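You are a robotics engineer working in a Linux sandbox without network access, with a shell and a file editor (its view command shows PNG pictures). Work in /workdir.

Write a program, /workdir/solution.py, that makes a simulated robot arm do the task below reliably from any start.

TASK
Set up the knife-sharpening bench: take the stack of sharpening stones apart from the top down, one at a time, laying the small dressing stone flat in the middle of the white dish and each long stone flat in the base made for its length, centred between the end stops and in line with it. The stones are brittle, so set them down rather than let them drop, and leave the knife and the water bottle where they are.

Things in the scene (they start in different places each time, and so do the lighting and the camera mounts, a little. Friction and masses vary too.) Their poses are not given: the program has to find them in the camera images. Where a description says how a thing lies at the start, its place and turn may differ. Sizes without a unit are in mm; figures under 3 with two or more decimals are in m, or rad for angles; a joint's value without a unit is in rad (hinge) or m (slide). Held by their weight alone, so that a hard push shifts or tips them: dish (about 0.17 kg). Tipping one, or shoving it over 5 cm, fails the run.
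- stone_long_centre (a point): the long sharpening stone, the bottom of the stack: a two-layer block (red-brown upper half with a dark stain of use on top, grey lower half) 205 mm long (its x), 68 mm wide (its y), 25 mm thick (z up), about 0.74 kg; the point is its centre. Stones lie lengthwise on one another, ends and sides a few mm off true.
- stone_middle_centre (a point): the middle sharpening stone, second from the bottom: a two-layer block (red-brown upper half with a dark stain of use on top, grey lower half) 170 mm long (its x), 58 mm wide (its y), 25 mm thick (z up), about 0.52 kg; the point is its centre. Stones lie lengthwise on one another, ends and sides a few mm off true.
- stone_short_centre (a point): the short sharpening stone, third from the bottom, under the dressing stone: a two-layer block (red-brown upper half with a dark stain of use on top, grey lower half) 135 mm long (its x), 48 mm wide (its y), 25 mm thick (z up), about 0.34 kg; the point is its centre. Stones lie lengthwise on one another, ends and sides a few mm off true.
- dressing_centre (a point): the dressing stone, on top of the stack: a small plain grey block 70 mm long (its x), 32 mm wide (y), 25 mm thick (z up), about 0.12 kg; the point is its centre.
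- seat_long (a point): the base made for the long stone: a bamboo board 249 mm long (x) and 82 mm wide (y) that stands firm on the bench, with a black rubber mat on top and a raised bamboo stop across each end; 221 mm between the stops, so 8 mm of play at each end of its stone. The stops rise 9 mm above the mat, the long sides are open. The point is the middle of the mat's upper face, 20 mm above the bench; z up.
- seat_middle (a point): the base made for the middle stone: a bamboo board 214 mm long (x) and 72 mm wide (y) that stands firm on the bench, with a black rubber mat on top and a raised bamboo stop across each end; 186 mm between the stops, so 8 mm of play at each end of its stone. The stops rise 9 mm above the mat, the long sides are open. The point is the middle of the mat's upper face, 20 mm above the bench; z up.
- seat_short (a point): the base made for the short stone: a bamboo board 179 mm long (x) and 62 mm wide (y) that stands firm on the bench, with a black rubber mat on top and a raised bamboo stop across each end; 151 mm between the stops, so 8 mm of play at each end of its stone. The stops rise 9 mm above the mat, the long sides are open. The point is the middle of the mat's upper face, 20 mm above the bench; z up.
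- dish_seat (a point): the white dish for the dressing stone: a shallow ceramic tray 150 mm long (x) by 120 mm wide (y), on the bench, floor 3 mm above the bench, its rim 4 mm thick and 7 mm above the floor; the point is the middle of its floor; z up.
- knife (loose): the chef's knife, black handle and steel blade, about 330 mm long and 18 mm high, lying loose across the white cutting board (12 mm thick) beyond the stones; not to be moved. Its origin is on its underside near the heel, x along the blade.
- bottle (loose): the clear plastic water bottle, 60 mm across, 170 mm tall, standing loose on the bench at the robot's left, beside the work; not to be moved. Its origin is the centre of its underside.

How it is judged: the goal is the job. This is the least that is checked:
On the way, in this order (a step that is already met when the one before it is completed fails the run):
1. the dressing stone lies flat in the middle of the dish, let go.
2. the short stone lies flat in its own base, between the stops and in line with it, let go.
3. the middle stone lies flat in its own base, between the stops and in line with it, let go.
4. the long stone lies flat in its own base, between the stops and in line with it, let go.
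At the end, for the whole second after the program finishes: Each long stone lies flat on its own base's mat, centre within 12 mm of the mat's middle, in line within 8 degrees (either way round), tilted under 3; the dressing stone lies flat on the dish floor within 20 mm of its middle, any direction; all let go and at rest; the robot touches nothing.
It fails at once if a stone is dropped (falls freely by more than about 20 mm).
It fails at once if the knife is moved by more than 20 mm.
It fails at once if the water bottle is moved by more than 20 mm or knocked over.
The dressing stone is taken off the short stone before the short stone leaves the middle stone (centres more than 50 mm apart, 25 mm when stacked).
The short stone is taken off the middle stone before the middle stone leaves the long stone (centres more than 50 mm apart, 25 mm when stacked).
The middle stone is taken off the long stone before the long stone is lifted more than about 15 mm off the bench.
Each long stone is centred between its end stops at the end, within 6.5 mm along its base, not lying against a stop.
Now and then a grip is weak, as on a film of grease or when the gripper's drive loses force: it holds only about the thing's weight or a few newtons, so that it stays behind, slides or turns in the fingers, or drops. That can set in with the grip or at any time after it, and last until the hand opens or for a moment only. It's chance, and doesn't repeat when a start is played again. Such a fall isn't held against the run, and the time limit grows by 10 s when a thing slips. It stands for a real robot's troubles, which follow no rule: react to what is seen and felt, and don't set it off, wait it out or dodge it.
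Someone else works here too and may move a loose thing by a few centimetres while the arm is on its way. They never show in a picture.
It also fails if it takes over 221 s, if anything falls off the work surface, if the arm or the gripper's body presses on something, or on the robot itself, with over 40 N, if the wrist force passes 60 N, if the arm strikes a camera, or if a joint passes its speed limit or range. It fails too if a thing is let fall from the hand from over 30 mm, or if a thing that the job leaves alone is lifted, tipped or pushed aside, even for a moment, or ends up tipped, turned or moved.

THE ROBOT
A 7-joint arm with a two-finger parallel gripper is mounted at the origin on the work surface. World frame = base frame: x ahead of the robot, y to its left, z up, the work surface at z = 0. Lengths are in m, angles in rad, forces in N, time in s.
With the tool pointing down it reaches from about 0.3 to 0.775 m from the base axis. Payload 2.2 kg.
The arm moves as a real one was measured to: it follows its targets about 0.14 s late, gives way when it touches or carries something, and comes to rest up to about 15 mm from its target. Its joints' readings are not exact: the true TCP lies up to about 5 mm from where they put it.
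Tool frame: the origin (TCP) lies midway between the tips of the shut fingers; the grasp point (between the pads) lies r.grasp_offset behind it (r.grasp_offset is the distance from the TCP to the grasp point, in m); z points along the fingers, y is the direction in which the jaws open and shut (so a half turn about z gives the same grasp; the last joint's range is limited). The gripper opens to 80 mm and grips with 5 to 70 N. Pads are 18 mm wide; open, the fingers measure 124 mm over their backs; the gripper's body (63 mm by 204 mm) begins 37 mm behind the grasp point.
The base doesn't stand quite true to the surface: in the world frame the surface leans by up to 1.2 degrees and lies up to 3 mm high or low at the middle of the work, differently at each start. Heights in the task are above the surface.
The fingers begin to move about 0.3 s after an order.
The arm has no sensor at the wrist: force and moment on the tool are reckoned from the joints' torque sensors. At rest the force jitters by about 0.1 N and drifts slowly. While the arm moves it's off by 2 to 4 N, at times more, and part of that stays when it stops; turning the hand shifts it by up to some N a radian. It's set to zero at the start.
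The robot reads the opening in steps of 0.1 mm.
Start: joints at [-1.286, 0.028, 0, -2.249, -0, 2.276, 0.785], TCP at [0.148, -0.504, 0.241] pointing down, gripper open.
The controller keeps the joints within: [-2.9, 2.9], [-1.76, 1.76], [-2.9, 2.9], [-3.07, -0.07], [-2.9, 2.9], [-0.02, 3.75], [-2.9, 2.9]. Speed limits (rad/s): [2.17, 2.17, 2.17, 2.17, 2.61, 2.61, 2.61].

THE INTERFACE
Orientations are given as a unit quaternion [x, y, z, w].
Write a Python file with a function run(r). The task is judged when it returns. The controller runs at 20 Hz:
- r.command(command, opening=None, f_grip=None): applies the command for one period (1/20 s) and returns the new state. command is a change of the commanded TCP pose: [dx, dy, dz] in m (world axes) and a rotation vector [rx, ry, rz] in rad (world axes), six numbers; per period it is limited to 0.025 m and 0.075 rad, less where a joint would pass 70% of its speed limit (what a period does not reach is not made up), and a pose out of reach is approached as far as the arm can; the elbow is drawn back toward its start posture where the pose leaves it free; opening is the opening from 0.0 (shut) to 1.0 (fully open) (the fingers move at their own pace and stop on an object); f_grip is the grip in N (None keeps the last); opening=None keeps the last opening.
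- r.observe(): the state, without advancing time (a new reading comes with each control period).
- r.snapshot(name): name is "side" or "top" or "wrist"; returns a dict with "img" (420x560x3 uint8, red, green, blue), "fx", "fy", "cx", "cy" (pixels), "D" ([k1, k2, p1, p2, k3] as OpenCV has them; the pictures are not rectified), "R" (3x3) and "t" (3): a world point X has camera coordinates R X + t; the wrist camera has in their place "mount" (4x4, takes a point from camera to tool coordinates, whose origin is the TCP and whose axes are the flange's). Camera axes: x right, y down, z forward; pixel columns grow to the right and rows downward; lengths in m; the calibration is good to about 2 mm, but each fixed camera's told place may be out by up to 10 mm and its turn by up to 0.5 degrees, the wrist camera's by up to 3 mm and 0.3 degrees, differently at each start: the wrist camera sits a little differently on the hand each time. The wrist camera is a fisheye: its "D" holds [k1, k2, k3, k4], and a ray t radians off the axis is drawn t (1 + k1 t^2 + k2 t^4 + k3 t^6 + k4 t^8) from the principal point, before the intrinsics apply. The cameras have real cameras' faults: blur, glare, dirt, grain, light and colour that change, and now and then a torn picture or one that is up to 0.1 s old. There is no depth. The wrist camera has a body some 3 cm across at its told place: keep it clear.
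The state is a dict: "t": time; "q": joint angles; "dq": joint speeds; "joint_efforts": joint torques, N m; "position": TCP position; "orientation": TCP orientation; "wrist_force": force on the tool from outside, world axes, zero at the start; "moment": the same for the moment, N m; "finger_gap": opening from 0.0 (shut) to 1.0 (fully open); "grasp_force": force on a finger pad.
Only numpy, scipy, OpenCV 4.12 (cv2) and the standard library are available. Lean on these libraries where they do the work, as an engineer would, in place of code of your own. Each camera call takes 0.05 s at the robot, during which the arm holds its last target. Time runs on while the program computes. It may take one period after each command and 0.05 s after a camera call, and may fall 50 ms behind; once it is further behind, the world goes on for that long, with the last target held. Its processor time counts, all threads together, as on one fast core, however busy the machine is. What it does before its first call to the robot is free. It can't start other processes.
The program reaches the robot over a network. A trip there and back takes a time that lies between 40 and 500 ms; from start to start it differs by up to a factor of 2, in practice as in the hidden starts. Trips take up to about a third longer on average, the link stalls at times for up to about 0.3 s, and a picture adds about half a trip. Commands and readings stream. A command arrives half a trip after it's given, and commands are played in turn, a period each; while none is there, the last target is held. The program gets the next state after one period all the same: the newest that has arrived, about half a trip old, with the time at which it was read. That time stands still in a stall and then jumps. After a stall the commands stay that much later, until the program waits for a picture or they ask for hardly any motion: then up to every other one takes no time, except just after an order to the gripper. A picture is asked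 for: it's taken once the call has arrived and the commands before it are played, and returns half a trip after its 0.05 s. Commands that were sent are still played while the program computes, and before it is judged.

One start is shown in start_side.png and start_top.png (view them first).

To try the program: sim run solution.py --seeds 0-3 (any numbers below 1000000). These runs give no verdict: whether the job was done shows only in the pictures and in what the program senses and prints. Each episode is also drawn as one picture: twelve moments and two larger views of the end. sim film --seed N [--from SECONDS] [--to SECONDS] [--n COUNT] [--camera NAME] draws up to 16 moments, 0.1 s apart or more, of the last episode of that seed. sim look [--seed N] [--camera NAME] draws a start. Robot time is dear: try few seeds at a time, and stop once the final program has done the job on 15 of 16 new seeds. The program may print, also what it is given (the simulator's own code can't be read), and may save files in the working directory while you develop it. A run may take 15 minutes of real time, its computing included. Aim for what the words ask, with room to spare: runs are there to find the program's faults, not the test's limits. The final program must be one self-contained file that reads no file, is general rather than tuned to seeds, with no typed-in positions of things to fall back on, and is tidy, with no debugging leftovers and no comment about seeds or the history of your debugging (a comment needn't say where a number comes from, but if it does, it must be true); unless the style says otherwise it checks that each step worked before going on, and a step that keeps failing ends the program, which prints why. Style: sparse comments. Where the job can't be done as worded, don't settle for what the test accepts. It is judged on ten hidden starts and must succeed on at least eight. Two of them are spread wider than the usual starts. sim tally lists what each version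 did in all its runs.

View /workdir/start_side.png

View /workdir/start_top.png

```bash
cd /workdir; ls -la; sim --help; nproc; python3 -c "import scipy,cv2,numpy;print(scipy.__version__,cv2.__version__,numpy.__version__)"
```

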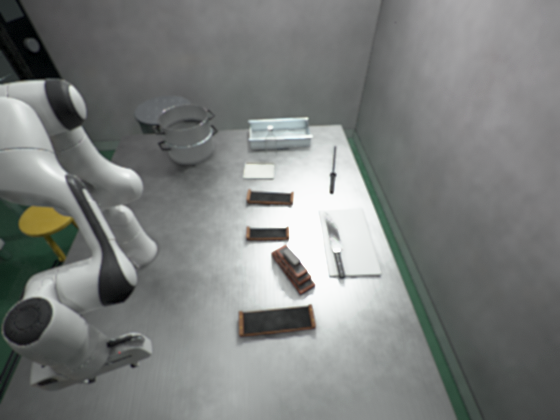

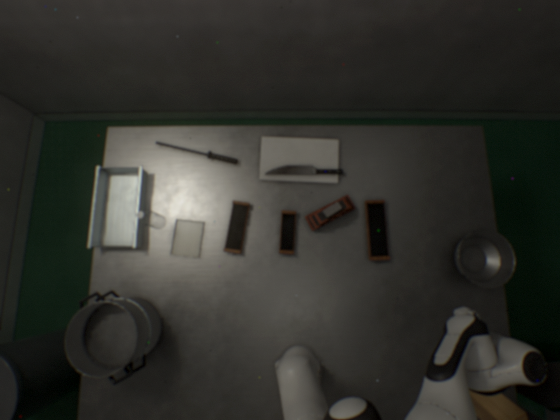

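```text
total 516
drwxr-xr-x  3 agent agent   4096 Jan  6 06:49 .
drwxr-xr-x 23 root  root    4096 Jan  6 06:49 ..
drwxr-xr-x  2 agent agent   4096 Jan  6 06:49 pics
-rw-r--r--  1 agent agent 257655 Jan  1  1970 start_side.png
-rw-r--r--  1 agent agent 254370 Jan  1  1970 start_top.png
usage: sim [-h] {run,look,film,tally} ...

positional arguments:
  {run,look,film,tally}

options:
  -h, --help            show this help message and exit
4
1.16.1 4.12.0 2.3.5
```

```bash
cd /workdir; ls pics; for c in run look film tally; do sim $c --help; done; sim tally
```

```bash
cd /workdir; for s in 1 2 3 4 5 6; do sim look --seed $s --camera top; done; sim look --seed 1 --camera wrist; ls pics
```

```text
usage: sim run [-h] [--seeds SEEDS] [--film] program

positional arguments:
  program

options:
  -h, --help     show this help message and exit
  --seeds SEEDS
  --film
usage: sim look [-h] [--seed SEED] [--camera CAMERA]

options:
  -h, --help       show this help message and exit
  --seed SEED
  --camera CAMERA
usage: sim film [-h] [--seed SEED] [--from START] [--to STOP] [--n N]
                [--camera CAMERA]

options:
  -h, --help       show this help message and exit
  --seed SEED
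  --from START
  --to STOP
  --n N
  --camera CAMERA
usage: sim tally [-h] [program]

positional arguments:
  program

options:
  -h, --help  show this help message and exit
no runs yet
```

```text
picture: /workdir/pics/look_1.png
picture: /workdir/pics/look_2.png
picture: /workdir/pics/look_3.png
picture: /workdir/pics/look_4.png
picture: /workdir/pics/look_5.png
picture: /workdir/pics/look_6.png
picture: /workdir/pics/look_7.png
look_1.png
look_2.png
look_3.png
look_4.png
look_5.png
look_6.png
look_7.png
```

```bash
cd /workdir; python3 -c "
import cv2,numpy as np
ims=[cv2.imread(f'pics/look_{i}.png') for i in range(1,8)]
print([i.shape for i in ims])
cv2.imwrite('m.png',np.vstack([np.hstack(ims[0:3]),np.hstack(ims[3:6])]))"
```

View /workdir/m.png

View /workdir/pics/look_7.png

```text
[(420, 560, 3), (420, 560, 3), (420, 560, 3), (420, 560, 3), (420, 560, 3), (420, 560, 3), (420, 560, 3)]
```

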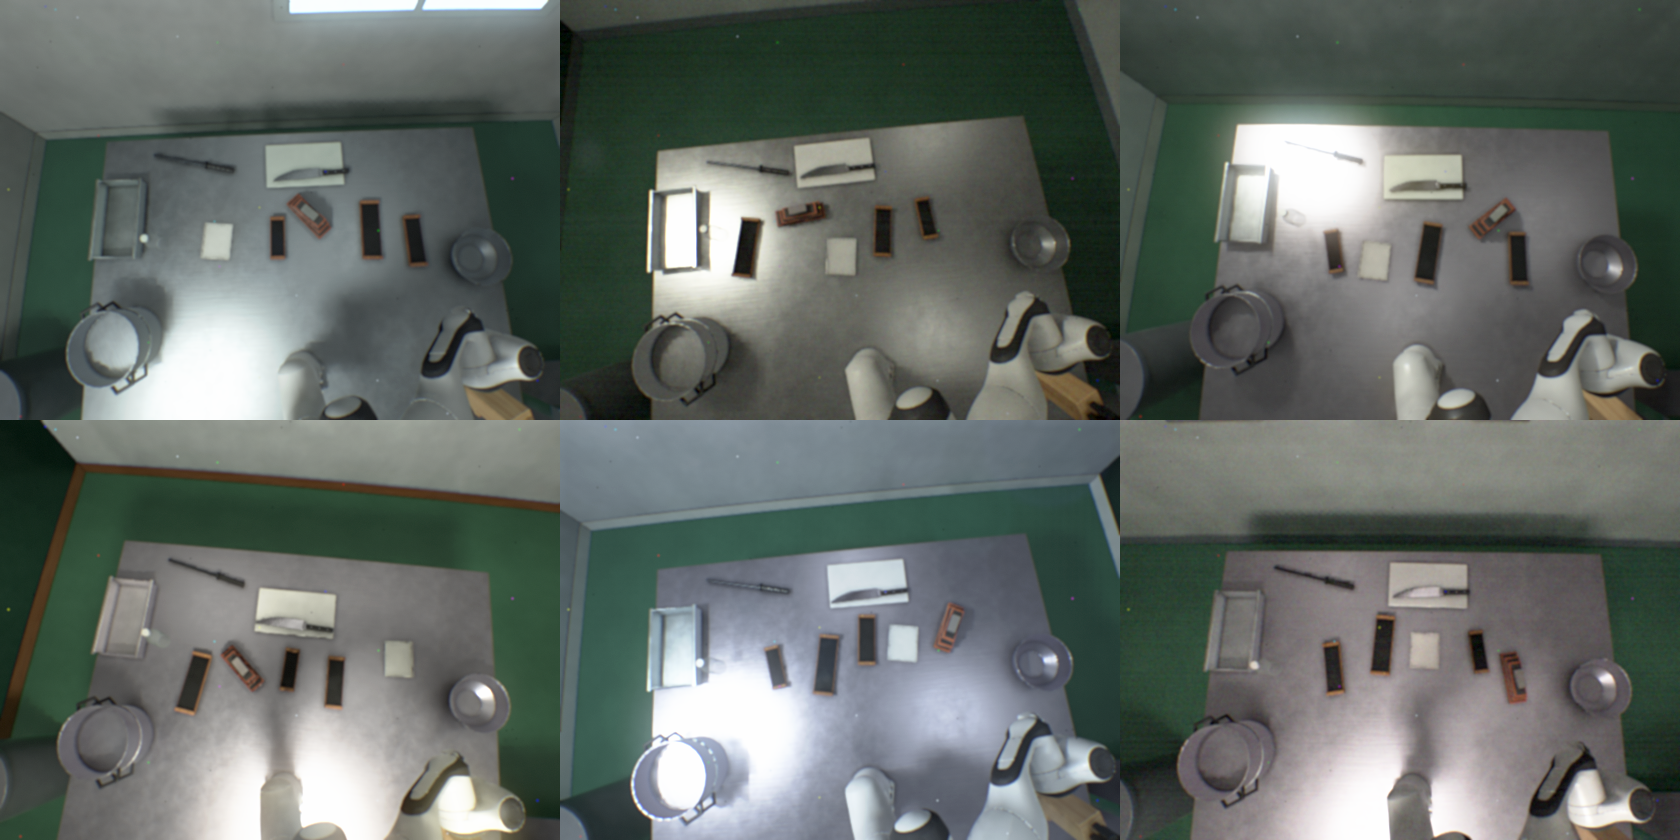

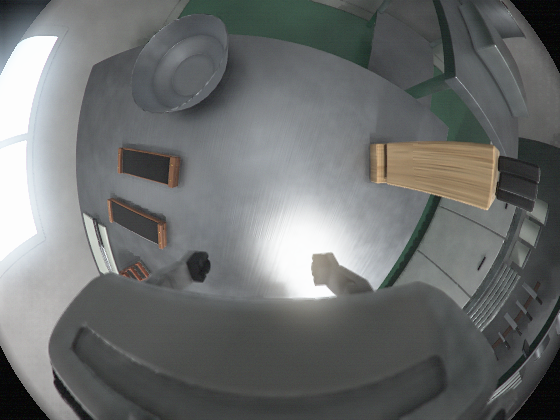

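```bash
mkdir -p /workdir/data; cd /workdir; cat > probe.py <<'E'
import numpy as np, pickle, time, os
from scipy.spatial.transform import Rotation as Rot
def run(r):
    log=[]; shots=[]
    s=r.observe(); print(s, r.grasp_offset)
    tp=np.array(s['position']); tR=Rot.from_quat(s['orientation'])
    def snap(n):
        d=r.snapshot(n); d['name']=n; d['state']=r.observe(); shots.append(d); return d
    for n in ('top','side','wrist'):
        d=snap(n); print({k:v for k,v in d.items() if k not in('img','state')})
    def step(c,**k):
        s=r.command(c,**k); log.append((tp.copy(),tR.as_quat(),s)); return s
    def go(p,yaw,v=0.2,hold=20):
        nonlocal tp,tR
        R=Rot.from_euler('z',yaw)*Rot.from_euler('x',np.pi)
        d=np.array(p)-tp; w=(R*tR.inv()).as_rotvec()
        n=int(max(np.linalg.norm(d)/v,np.linalg.norm(w)/0.7,0.4)*1.5*20)
        u=np.linspace(0,1,n+1); u=u*u*(3-2*u)
        for du in np.diff(u):
            tp=tp+d*du; tR=Rot.from_rotvec(w*du)*tR
            step(np.r_[d*du,w*du])
        for i in range(hold): s=step(np.zeros(6))
        print(round(s['t'],2),np.round(p,3),np.round((np.array(s['position'])-tp)*1000,1),np.round((Rot.from_quat(s['orientation'])*tR.inv()).as_rotvec(degrees=True),2),np.round(s['wrist_force'],1))
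    for p,y in [((.42,-.3,.25),-.3),((.45,0,.25),0),((.45,.3,.25),0),((.5,.3,.15),0),((.5,.1,.15),0),((.5,-.1,.15),0),((.5,-.3,.15),0),((.55,-.15,.15),1.2),((.55,.1,.15),-1.2)]:
        go(p,y); snap('wrist')
    for dz in (-.002,-.002,-.002,.002,.002,.002):
        go(tp+[0,0,dz],-1.2,hold=12)
    for dz in (-.002,-.002,-.002,.002,.002,.002):
        go(tp+[dz,0,0],-1.2,hold=12)
    for i in range(30): step(np.zeros(6),opening=0.0,f_grip=20)
    snap('wrist'); snap('top'); snap('side')
    k=len([f for f in os.listdir('data') if f.startswith('probe')])
    pickle.dump((log,shots),open(f'data/probe{k}.pkl','wb'))
E
time sim run probe.py --seeds 1-2; ls data
```

```text
seed 1: ran (53.8 s, 0.05 s of it while the program computed)
  peaks (forces smoothed over 0.04 s; joint_speed as a share of its limit): {'wrist_N': 1.11, 'joint_speed': 0.32}
  printed:
    {'t': 0.0, 'q': array([-1.28609847e+00,  2.70560202e-02,  1.01777967e-04, -2.24888180e+00,
            2.74026462e-06,  2.27619188e+00,  7.85395853e-01]), 'dq': array([-2.84665464e-03, -9.23852733e-05,  3.70251741e-03,  3.07361475e-03,
            1.82433711e-03,  2.37066092e-03,  1.50475340e-03]), 'joint_efforts': array([ 4.71453606e-01, -2.89154226e+01,  5.05762260e-01,  2.10166837e+01,
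            4.90532116e-01,  2.31742404e+00, -1.38528293e-02]), 'position': array([ 0.14749864, -0.50382247,  0.24141388]), 'orientation': array([ 8.00301353e-01, -5.99597972e-01,  1.03114773e-04,  7.42313960e-05]), 'wrist_force': array([0., 0., 0.]), 'moment': array([ 0.00650326, -0.01487915,  0.00440215]), 'grasp_force': 0.0, 'finger_gap': 1.0001739130434784} 0.0088
    {'fx': 292.25, 'fy': 292.25, 'cx': 289.25, 'cy': 217.0, 'D': array([-0.0295,  0.    ,  0.    ,  0.    ,  0.    ]), 'R': array([[-0.04044203, -0.99912884, -0.01029574],
           [-0.97991275,  0.04167388, -0.19502383],
           [ 0.195283  ,  0.00220176, -0.98074446]]), 't': array([0.05754261, 0.58318357, 1.12810365]), 'name': 'top'}
    {'fx': 295.0, 'fy': 295.0, 'cx': 283.75, 'cy': 225.75, 'D': array([-0.015,  0.   ,  0.   ,  0.   ,  0.   ]), 'R': array([[ 0.98908799, -0.14273018, -0.03651085],
           [-0.13298405, -0.75829489, -0.6382038 ],
           [ 0.06340496,  0.63609508, -0.76900121]]), 't': array([-0.5739482 ,  0.14502281,  1.15050022]), 'name': 'side'}
    {'fx': 151.34583333333333, 'fy': 151.34583333333333, 'cx': 279.5, 'cy': 209.5, 'D': array([ 0.1158, -0.0274,  0.    ,  0.    ]), 'mount': array([[ 1.15373049e-03, -9.42285432e-01, -3.34808652e-01,
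             7.28038875e-02],
           [ 9.99999327e-01,  1.12797621e-03,  2.71361462e-04,
             1.40824701e-02],
           [ 1.21956243e-04, -3.34808740e-01,  9.42286099e-01,
            -9.22060376e-02],
           [ 0.00000000e+00,  0.00000000e+00,  0.00000000e+00,
             1.00000000e+00]]), 'name': 'wrist'}
    4.92 [ 0.42 -0.3   0.25] [-4.3  3.4 -1.3] [-0.46 -0.15 -0.76] [0.9 2.9 0.3]
    8.68 [0.45 0.   0.25] [ 4.6 -1.5 -3.6] [0.35 0.87 0.81] [0.7 3.5 0.1]
    12.41 [0.45 0.3  0.25] [-2.6 -3.1 -2.4] [0.83 0.02 0.4 ] [1.1 3.3 0.5]
    14.74 [0.5  0.3  0.15] [-2.3 -2.  -3.9] [ 0.26  0.46 -0.5 ] [ 1.4  4.  -0.1]
    17.73 [0.5  0.1  0.15] [ 6.6  0.5 -7.3] [-1.07  0.62 -0.36] [ 1.4  5.1 -0.2]
    20.71 [ 0.5  -0.1   0.15] [-1.6  1.6 -6.7] [-0.66  0.82 -0.2 ] [1.6 2.9 0.7]
    23.68 [ 0.5  -0.3   0.15] [-2.7  4.3 -1.3] [-0.74  0.04 -0.23] [ 1.5  4.4 -0.1]
    27.74 [ 0.55 -0.15  0.15] [ 4.9  0.2 -4.8] [ 0.46  0.03 -0.87] [-1.8  5.6  0.4]
    34.38 [0.55 0.1  0.15] [-0.7 -3.7 -7. ] [-0.55  0.5   1.04] [ 0.7 -0.  -0.2]
    36.09 [0.55  0.1   0.148] [-1.  -1.4 -4.9] [-0.49  0.48  1.01] [0.1 0.5 0.2]
    37.29 [0.55  0.1   0.146] [-1.  -0.1 -2.9] [-0.39  0.45  0.97] [ 0.6 -0.5  0. ]
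    38.5 [0.55  0.1   0.144] [-0.9  0.2 -0.9] [-0.27  0.43  0.93] [ 1.3 -0.3 -0.4]
    39.7 [0.55  0.1   0.146] [-0.9  0.4 -2.9] [-0.2   0.44  0.89] [ 1.3  0.3 -0. ]
    40.89 [0.55  0.1   0.148] [-1.   0.5 -4.9] [-0.16  0.45  0.87] [ 1.   0.6 -0.2]
    42.09 [0.55 0.1  0.15] [-1.   0.5 -6.9] [-0.13  0.45  0.86] [0.9 0.7 0.2]
    43.3 [0.548 0.1   0.15 ] [ 1.   0.9 -6.9] [-0.11  0.46  0.85] [-0.   0.5 -0.2]
    44.49 [0.546 0.1   0.15 ] [ 2.9  1.3 -6.9] [-0.1   0.46  0.84] [ 0.3  0.3 -0.2]
    45.7 [0.544 0.1   0.15 ] [ 4.8  1.6 -6.9] [-0.09  0.46  0.83] [ 0.8  0.1 -0.2]
    46.89 [0.546 0.1   0.15 ] [ 2.9  1.3 -6.9] [-0.09  0.46  0.8 ] [ 0.8 -0.1 -0.1]
    48.09 [0.548 0.1   0.15 ] [ 0.9  1.  -6.9] [-0.09  0.46  0.77] [1.4 0.2 0.4]
    49.29 [0.55 0.1  0.15] [-1.   0.7 -6.9] [-0.09  0.46  0.74] [ 1.5 -0.1  0.9]
seed 2: ran (59.13 s)
  peaks (forces smoothed over 0.04 s; joint_speed as a share of its limit): {'wrist_N': 1.23, 'joint_speed': 0.32}; upsets: ['dish was moved 19 mm at 19.0 s']
  printed:
    {'t': 0.0, 'q': array([-1.28608535e+00,  2.70560846e-02,  1.42637270e-04, -2.24887575e+00,
           -7.96147733e-06,  2.27619951e+00,  7.85402247e-01]), 'dq': array([ 0.0020043 ,  0.00131059,  0.00189678, -0.0028716 ,  0.00129916,
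            0.00133864,  0.00037886]), 'joint_efforts': array([-2.30565880e-01, -2.87312960e+01, -1.99434825e-01,  2.10910184e+01,
            4.93142216e-01,  2.32858323e+00, -2.84907576e-02]), 'position': array([ 0.14752596, -0.50381876,  0.24141714]), 'orientation': array([ 8.00317693e-01, -5.99576160e-01,  1.06450910e-04,  8.11262657e-05]), 'wrist_force': array([0., 0., 0.]), 'moment': array([ 0.00163782,  0.00854463, -0.00465373]), 'grasp_force': 0.0, 'finger_gap': 1.0001739130434784} 0.0088
    {'fx': 292.25, 'fy': 292.25, 'cx': 289.25, 'cy': 217.0, 'D': array([-0.0295,  0.    ,  0.    ,  0.    ,  0.    ]), 'R': array([[-0.10716017, -0.99415841, -0.01287468],
           [-0.9713663 ,  0.10744762, -0.21190213],
           [ 0.21204764, -0.01020144, -0.97720608]]), 't': array([0.07987112, 0.59081168, 1.12487018]), 'name': 'top'}
    {'fx': 295.0, 'fy': 295.0, 'cx': 283.75, 'cy': 225.75, 'D': array([-0.015,  0.   ,  0.   ,  0.   ,  0.   ]), 'R': array([[ 0.99076606, -0.13492675,  0.01331857],
           [-0.09569803, -0.76551501, -0.63626147],
           [ 0.09604426,  0.62911171, -0.77135851]]), 't': array([-0.59653815,  0.11668702,  1.14565245]), 'name': 'side'}
    {'fx': 151.34583333333333, 'fy': 151.34583333333333, 'cx': 279.5, 'cy': 209.5, 'D': array([ 0.1158, -0.0274,  0.    ,  0.    ]), 'mount': array([[ 1.15373049e-03, -9.42285432e-01, -3.34808652e-01,
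             7.28039814e-02],
           [ 9.99999327e-01,  1.12797621e-03,  2.71361462e-04,
             1.40804084e-02],
           [ 1.21956243e-04, -3.34808740e-01,  9.42286099e-01,
            -9.22050662e-02],
           [ 0.00000000e+00,  0.00000000e+00,  0.00000000e+00,
             1.00000000e+00]]), 'name': 'wrist'}
    5.79 [ 0.42 -0.3   0.25] [-4.5  3.3 -1.4] [-0.48 -0.13 -0.78] [-0.2  0.3  0.8]
    9.87 [0.45 0.   0.25] [ 4.5 -2.  -4. ] [0.14 0.92 0.85] [-0.4  0.8 -0.3]
    13.95 [0.45 0.3  0.25] [-2.7 -3.2 -2.3] [0.89 0.05 0.38] [ 0.5  0.5 -0.6]
    16.62 [0.5  0.3  0.15] [-2.8 -2.  -3.8] [ 0.41  0.57 -0.55] [-1.   1.3 -0.2]
    20.03 [0.5  0.1  0.15] [ 6.5  1.5 -7.4] [-1.07  0.63 -0.32] [ 0.1  1.9 -1.1]
    23.49 [ 0.5  -0.1   0.15] [-1.7  1.5 -6.6] [-0.75  0.84 -0.19] [-0.7 -0.1  0.4]
    26.85 [ 0.5  -0.3   0.15] [-2.9  4.2 -1.1] [-0.89  0.12 -0.19] [-1.  -0.   1.4]
    31.24 [ 0.55 -0.15  0.15] [ 5.   0.5 -4.6] [ 0.61 -0.03 -0.95] [-1.5  0.1 -0.3]
    38.17 [0.55 0.1  0.15] [-0.7 -3.7 -7. ] [-0.55  0.5   1.1 ] [ 0.2 -1.4 -0.1]
    40.38 [0.55  0.1   0.148] [-0.9 -1.9 -5. ] [-0.5   0.49  1.01] [ 0.6 -1.2 -0.6]
    41.58 [0.55  0.1   0.146] [-1.1 -0.1 -2.9] [-0.42  0.45  0.99] [ 0.4 -0.9 -1. ]
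    42.8 [0.55  0.1   0.144] [-0.9  0.2 -0.9] [-0.29  0.42  0.93] [-0.  -0.9  0. ]
    44.0 [0.55  0.1   0.146] [-0.9  0.3 -2.9] [-0.21  0.43  0.89] [ 0.1 -1.3  0. ]
    45.21 [0.55  0.1   0.148] [-1.   0.4 -4.9] [-0.17  0.45  0.87] [-0.1 -1.1  0.2]
    46.41 [0.55 0.1  0.15] [-1.   0.5 -6.9] [-0.14  0.45  0.86] [ 0.1 -1.1  0.1]
    47.58 [0.548 0.1   0.15 ] [ 0.9  0.9 -6.9] [-0.12  0.46  0.85] [ 0.  -1.6  0.1]
    48.8 [0.546 0.1   0.15 ] [ 2.9  1.2 -6.9] [-0.1   0.46  0.84] [ 0.7 -1.6 -0. ]
    49.97 [0.544 0.1   0.15 ] [ 4.8  1.6 -6.9] [-0.09  0.46  0.83] [ 0.5 -1.  -0.1]
    51.21 [0.546 0.1   0.15 ] [ 2.9  1.4 -6.9] [-0.09  0.46  0.8 ] [ 0.2 -0.1  0. ]
    52.41 [0.548 0.1   0.15 ] [ 0.9  1.1 -6.9] [-0.09  0.46  0.77] [ 0.7  0.1 -0.1]
    53.58 [0.55 0.1  0.15] [-1.   0.8 -6.9] [-0.09  0.46  0.74] [ 0.5  0.2 -1. ]
seed 1 drawn, picture: /workdir/pics/film_2_1.png
seed 2 drawn, picture: /workdir/pics/film_2_2.png
2 run
probe0.pkl
probe1.pkl

real	0m57.432s
user	0m0.025s
sys	0m0.016s
```

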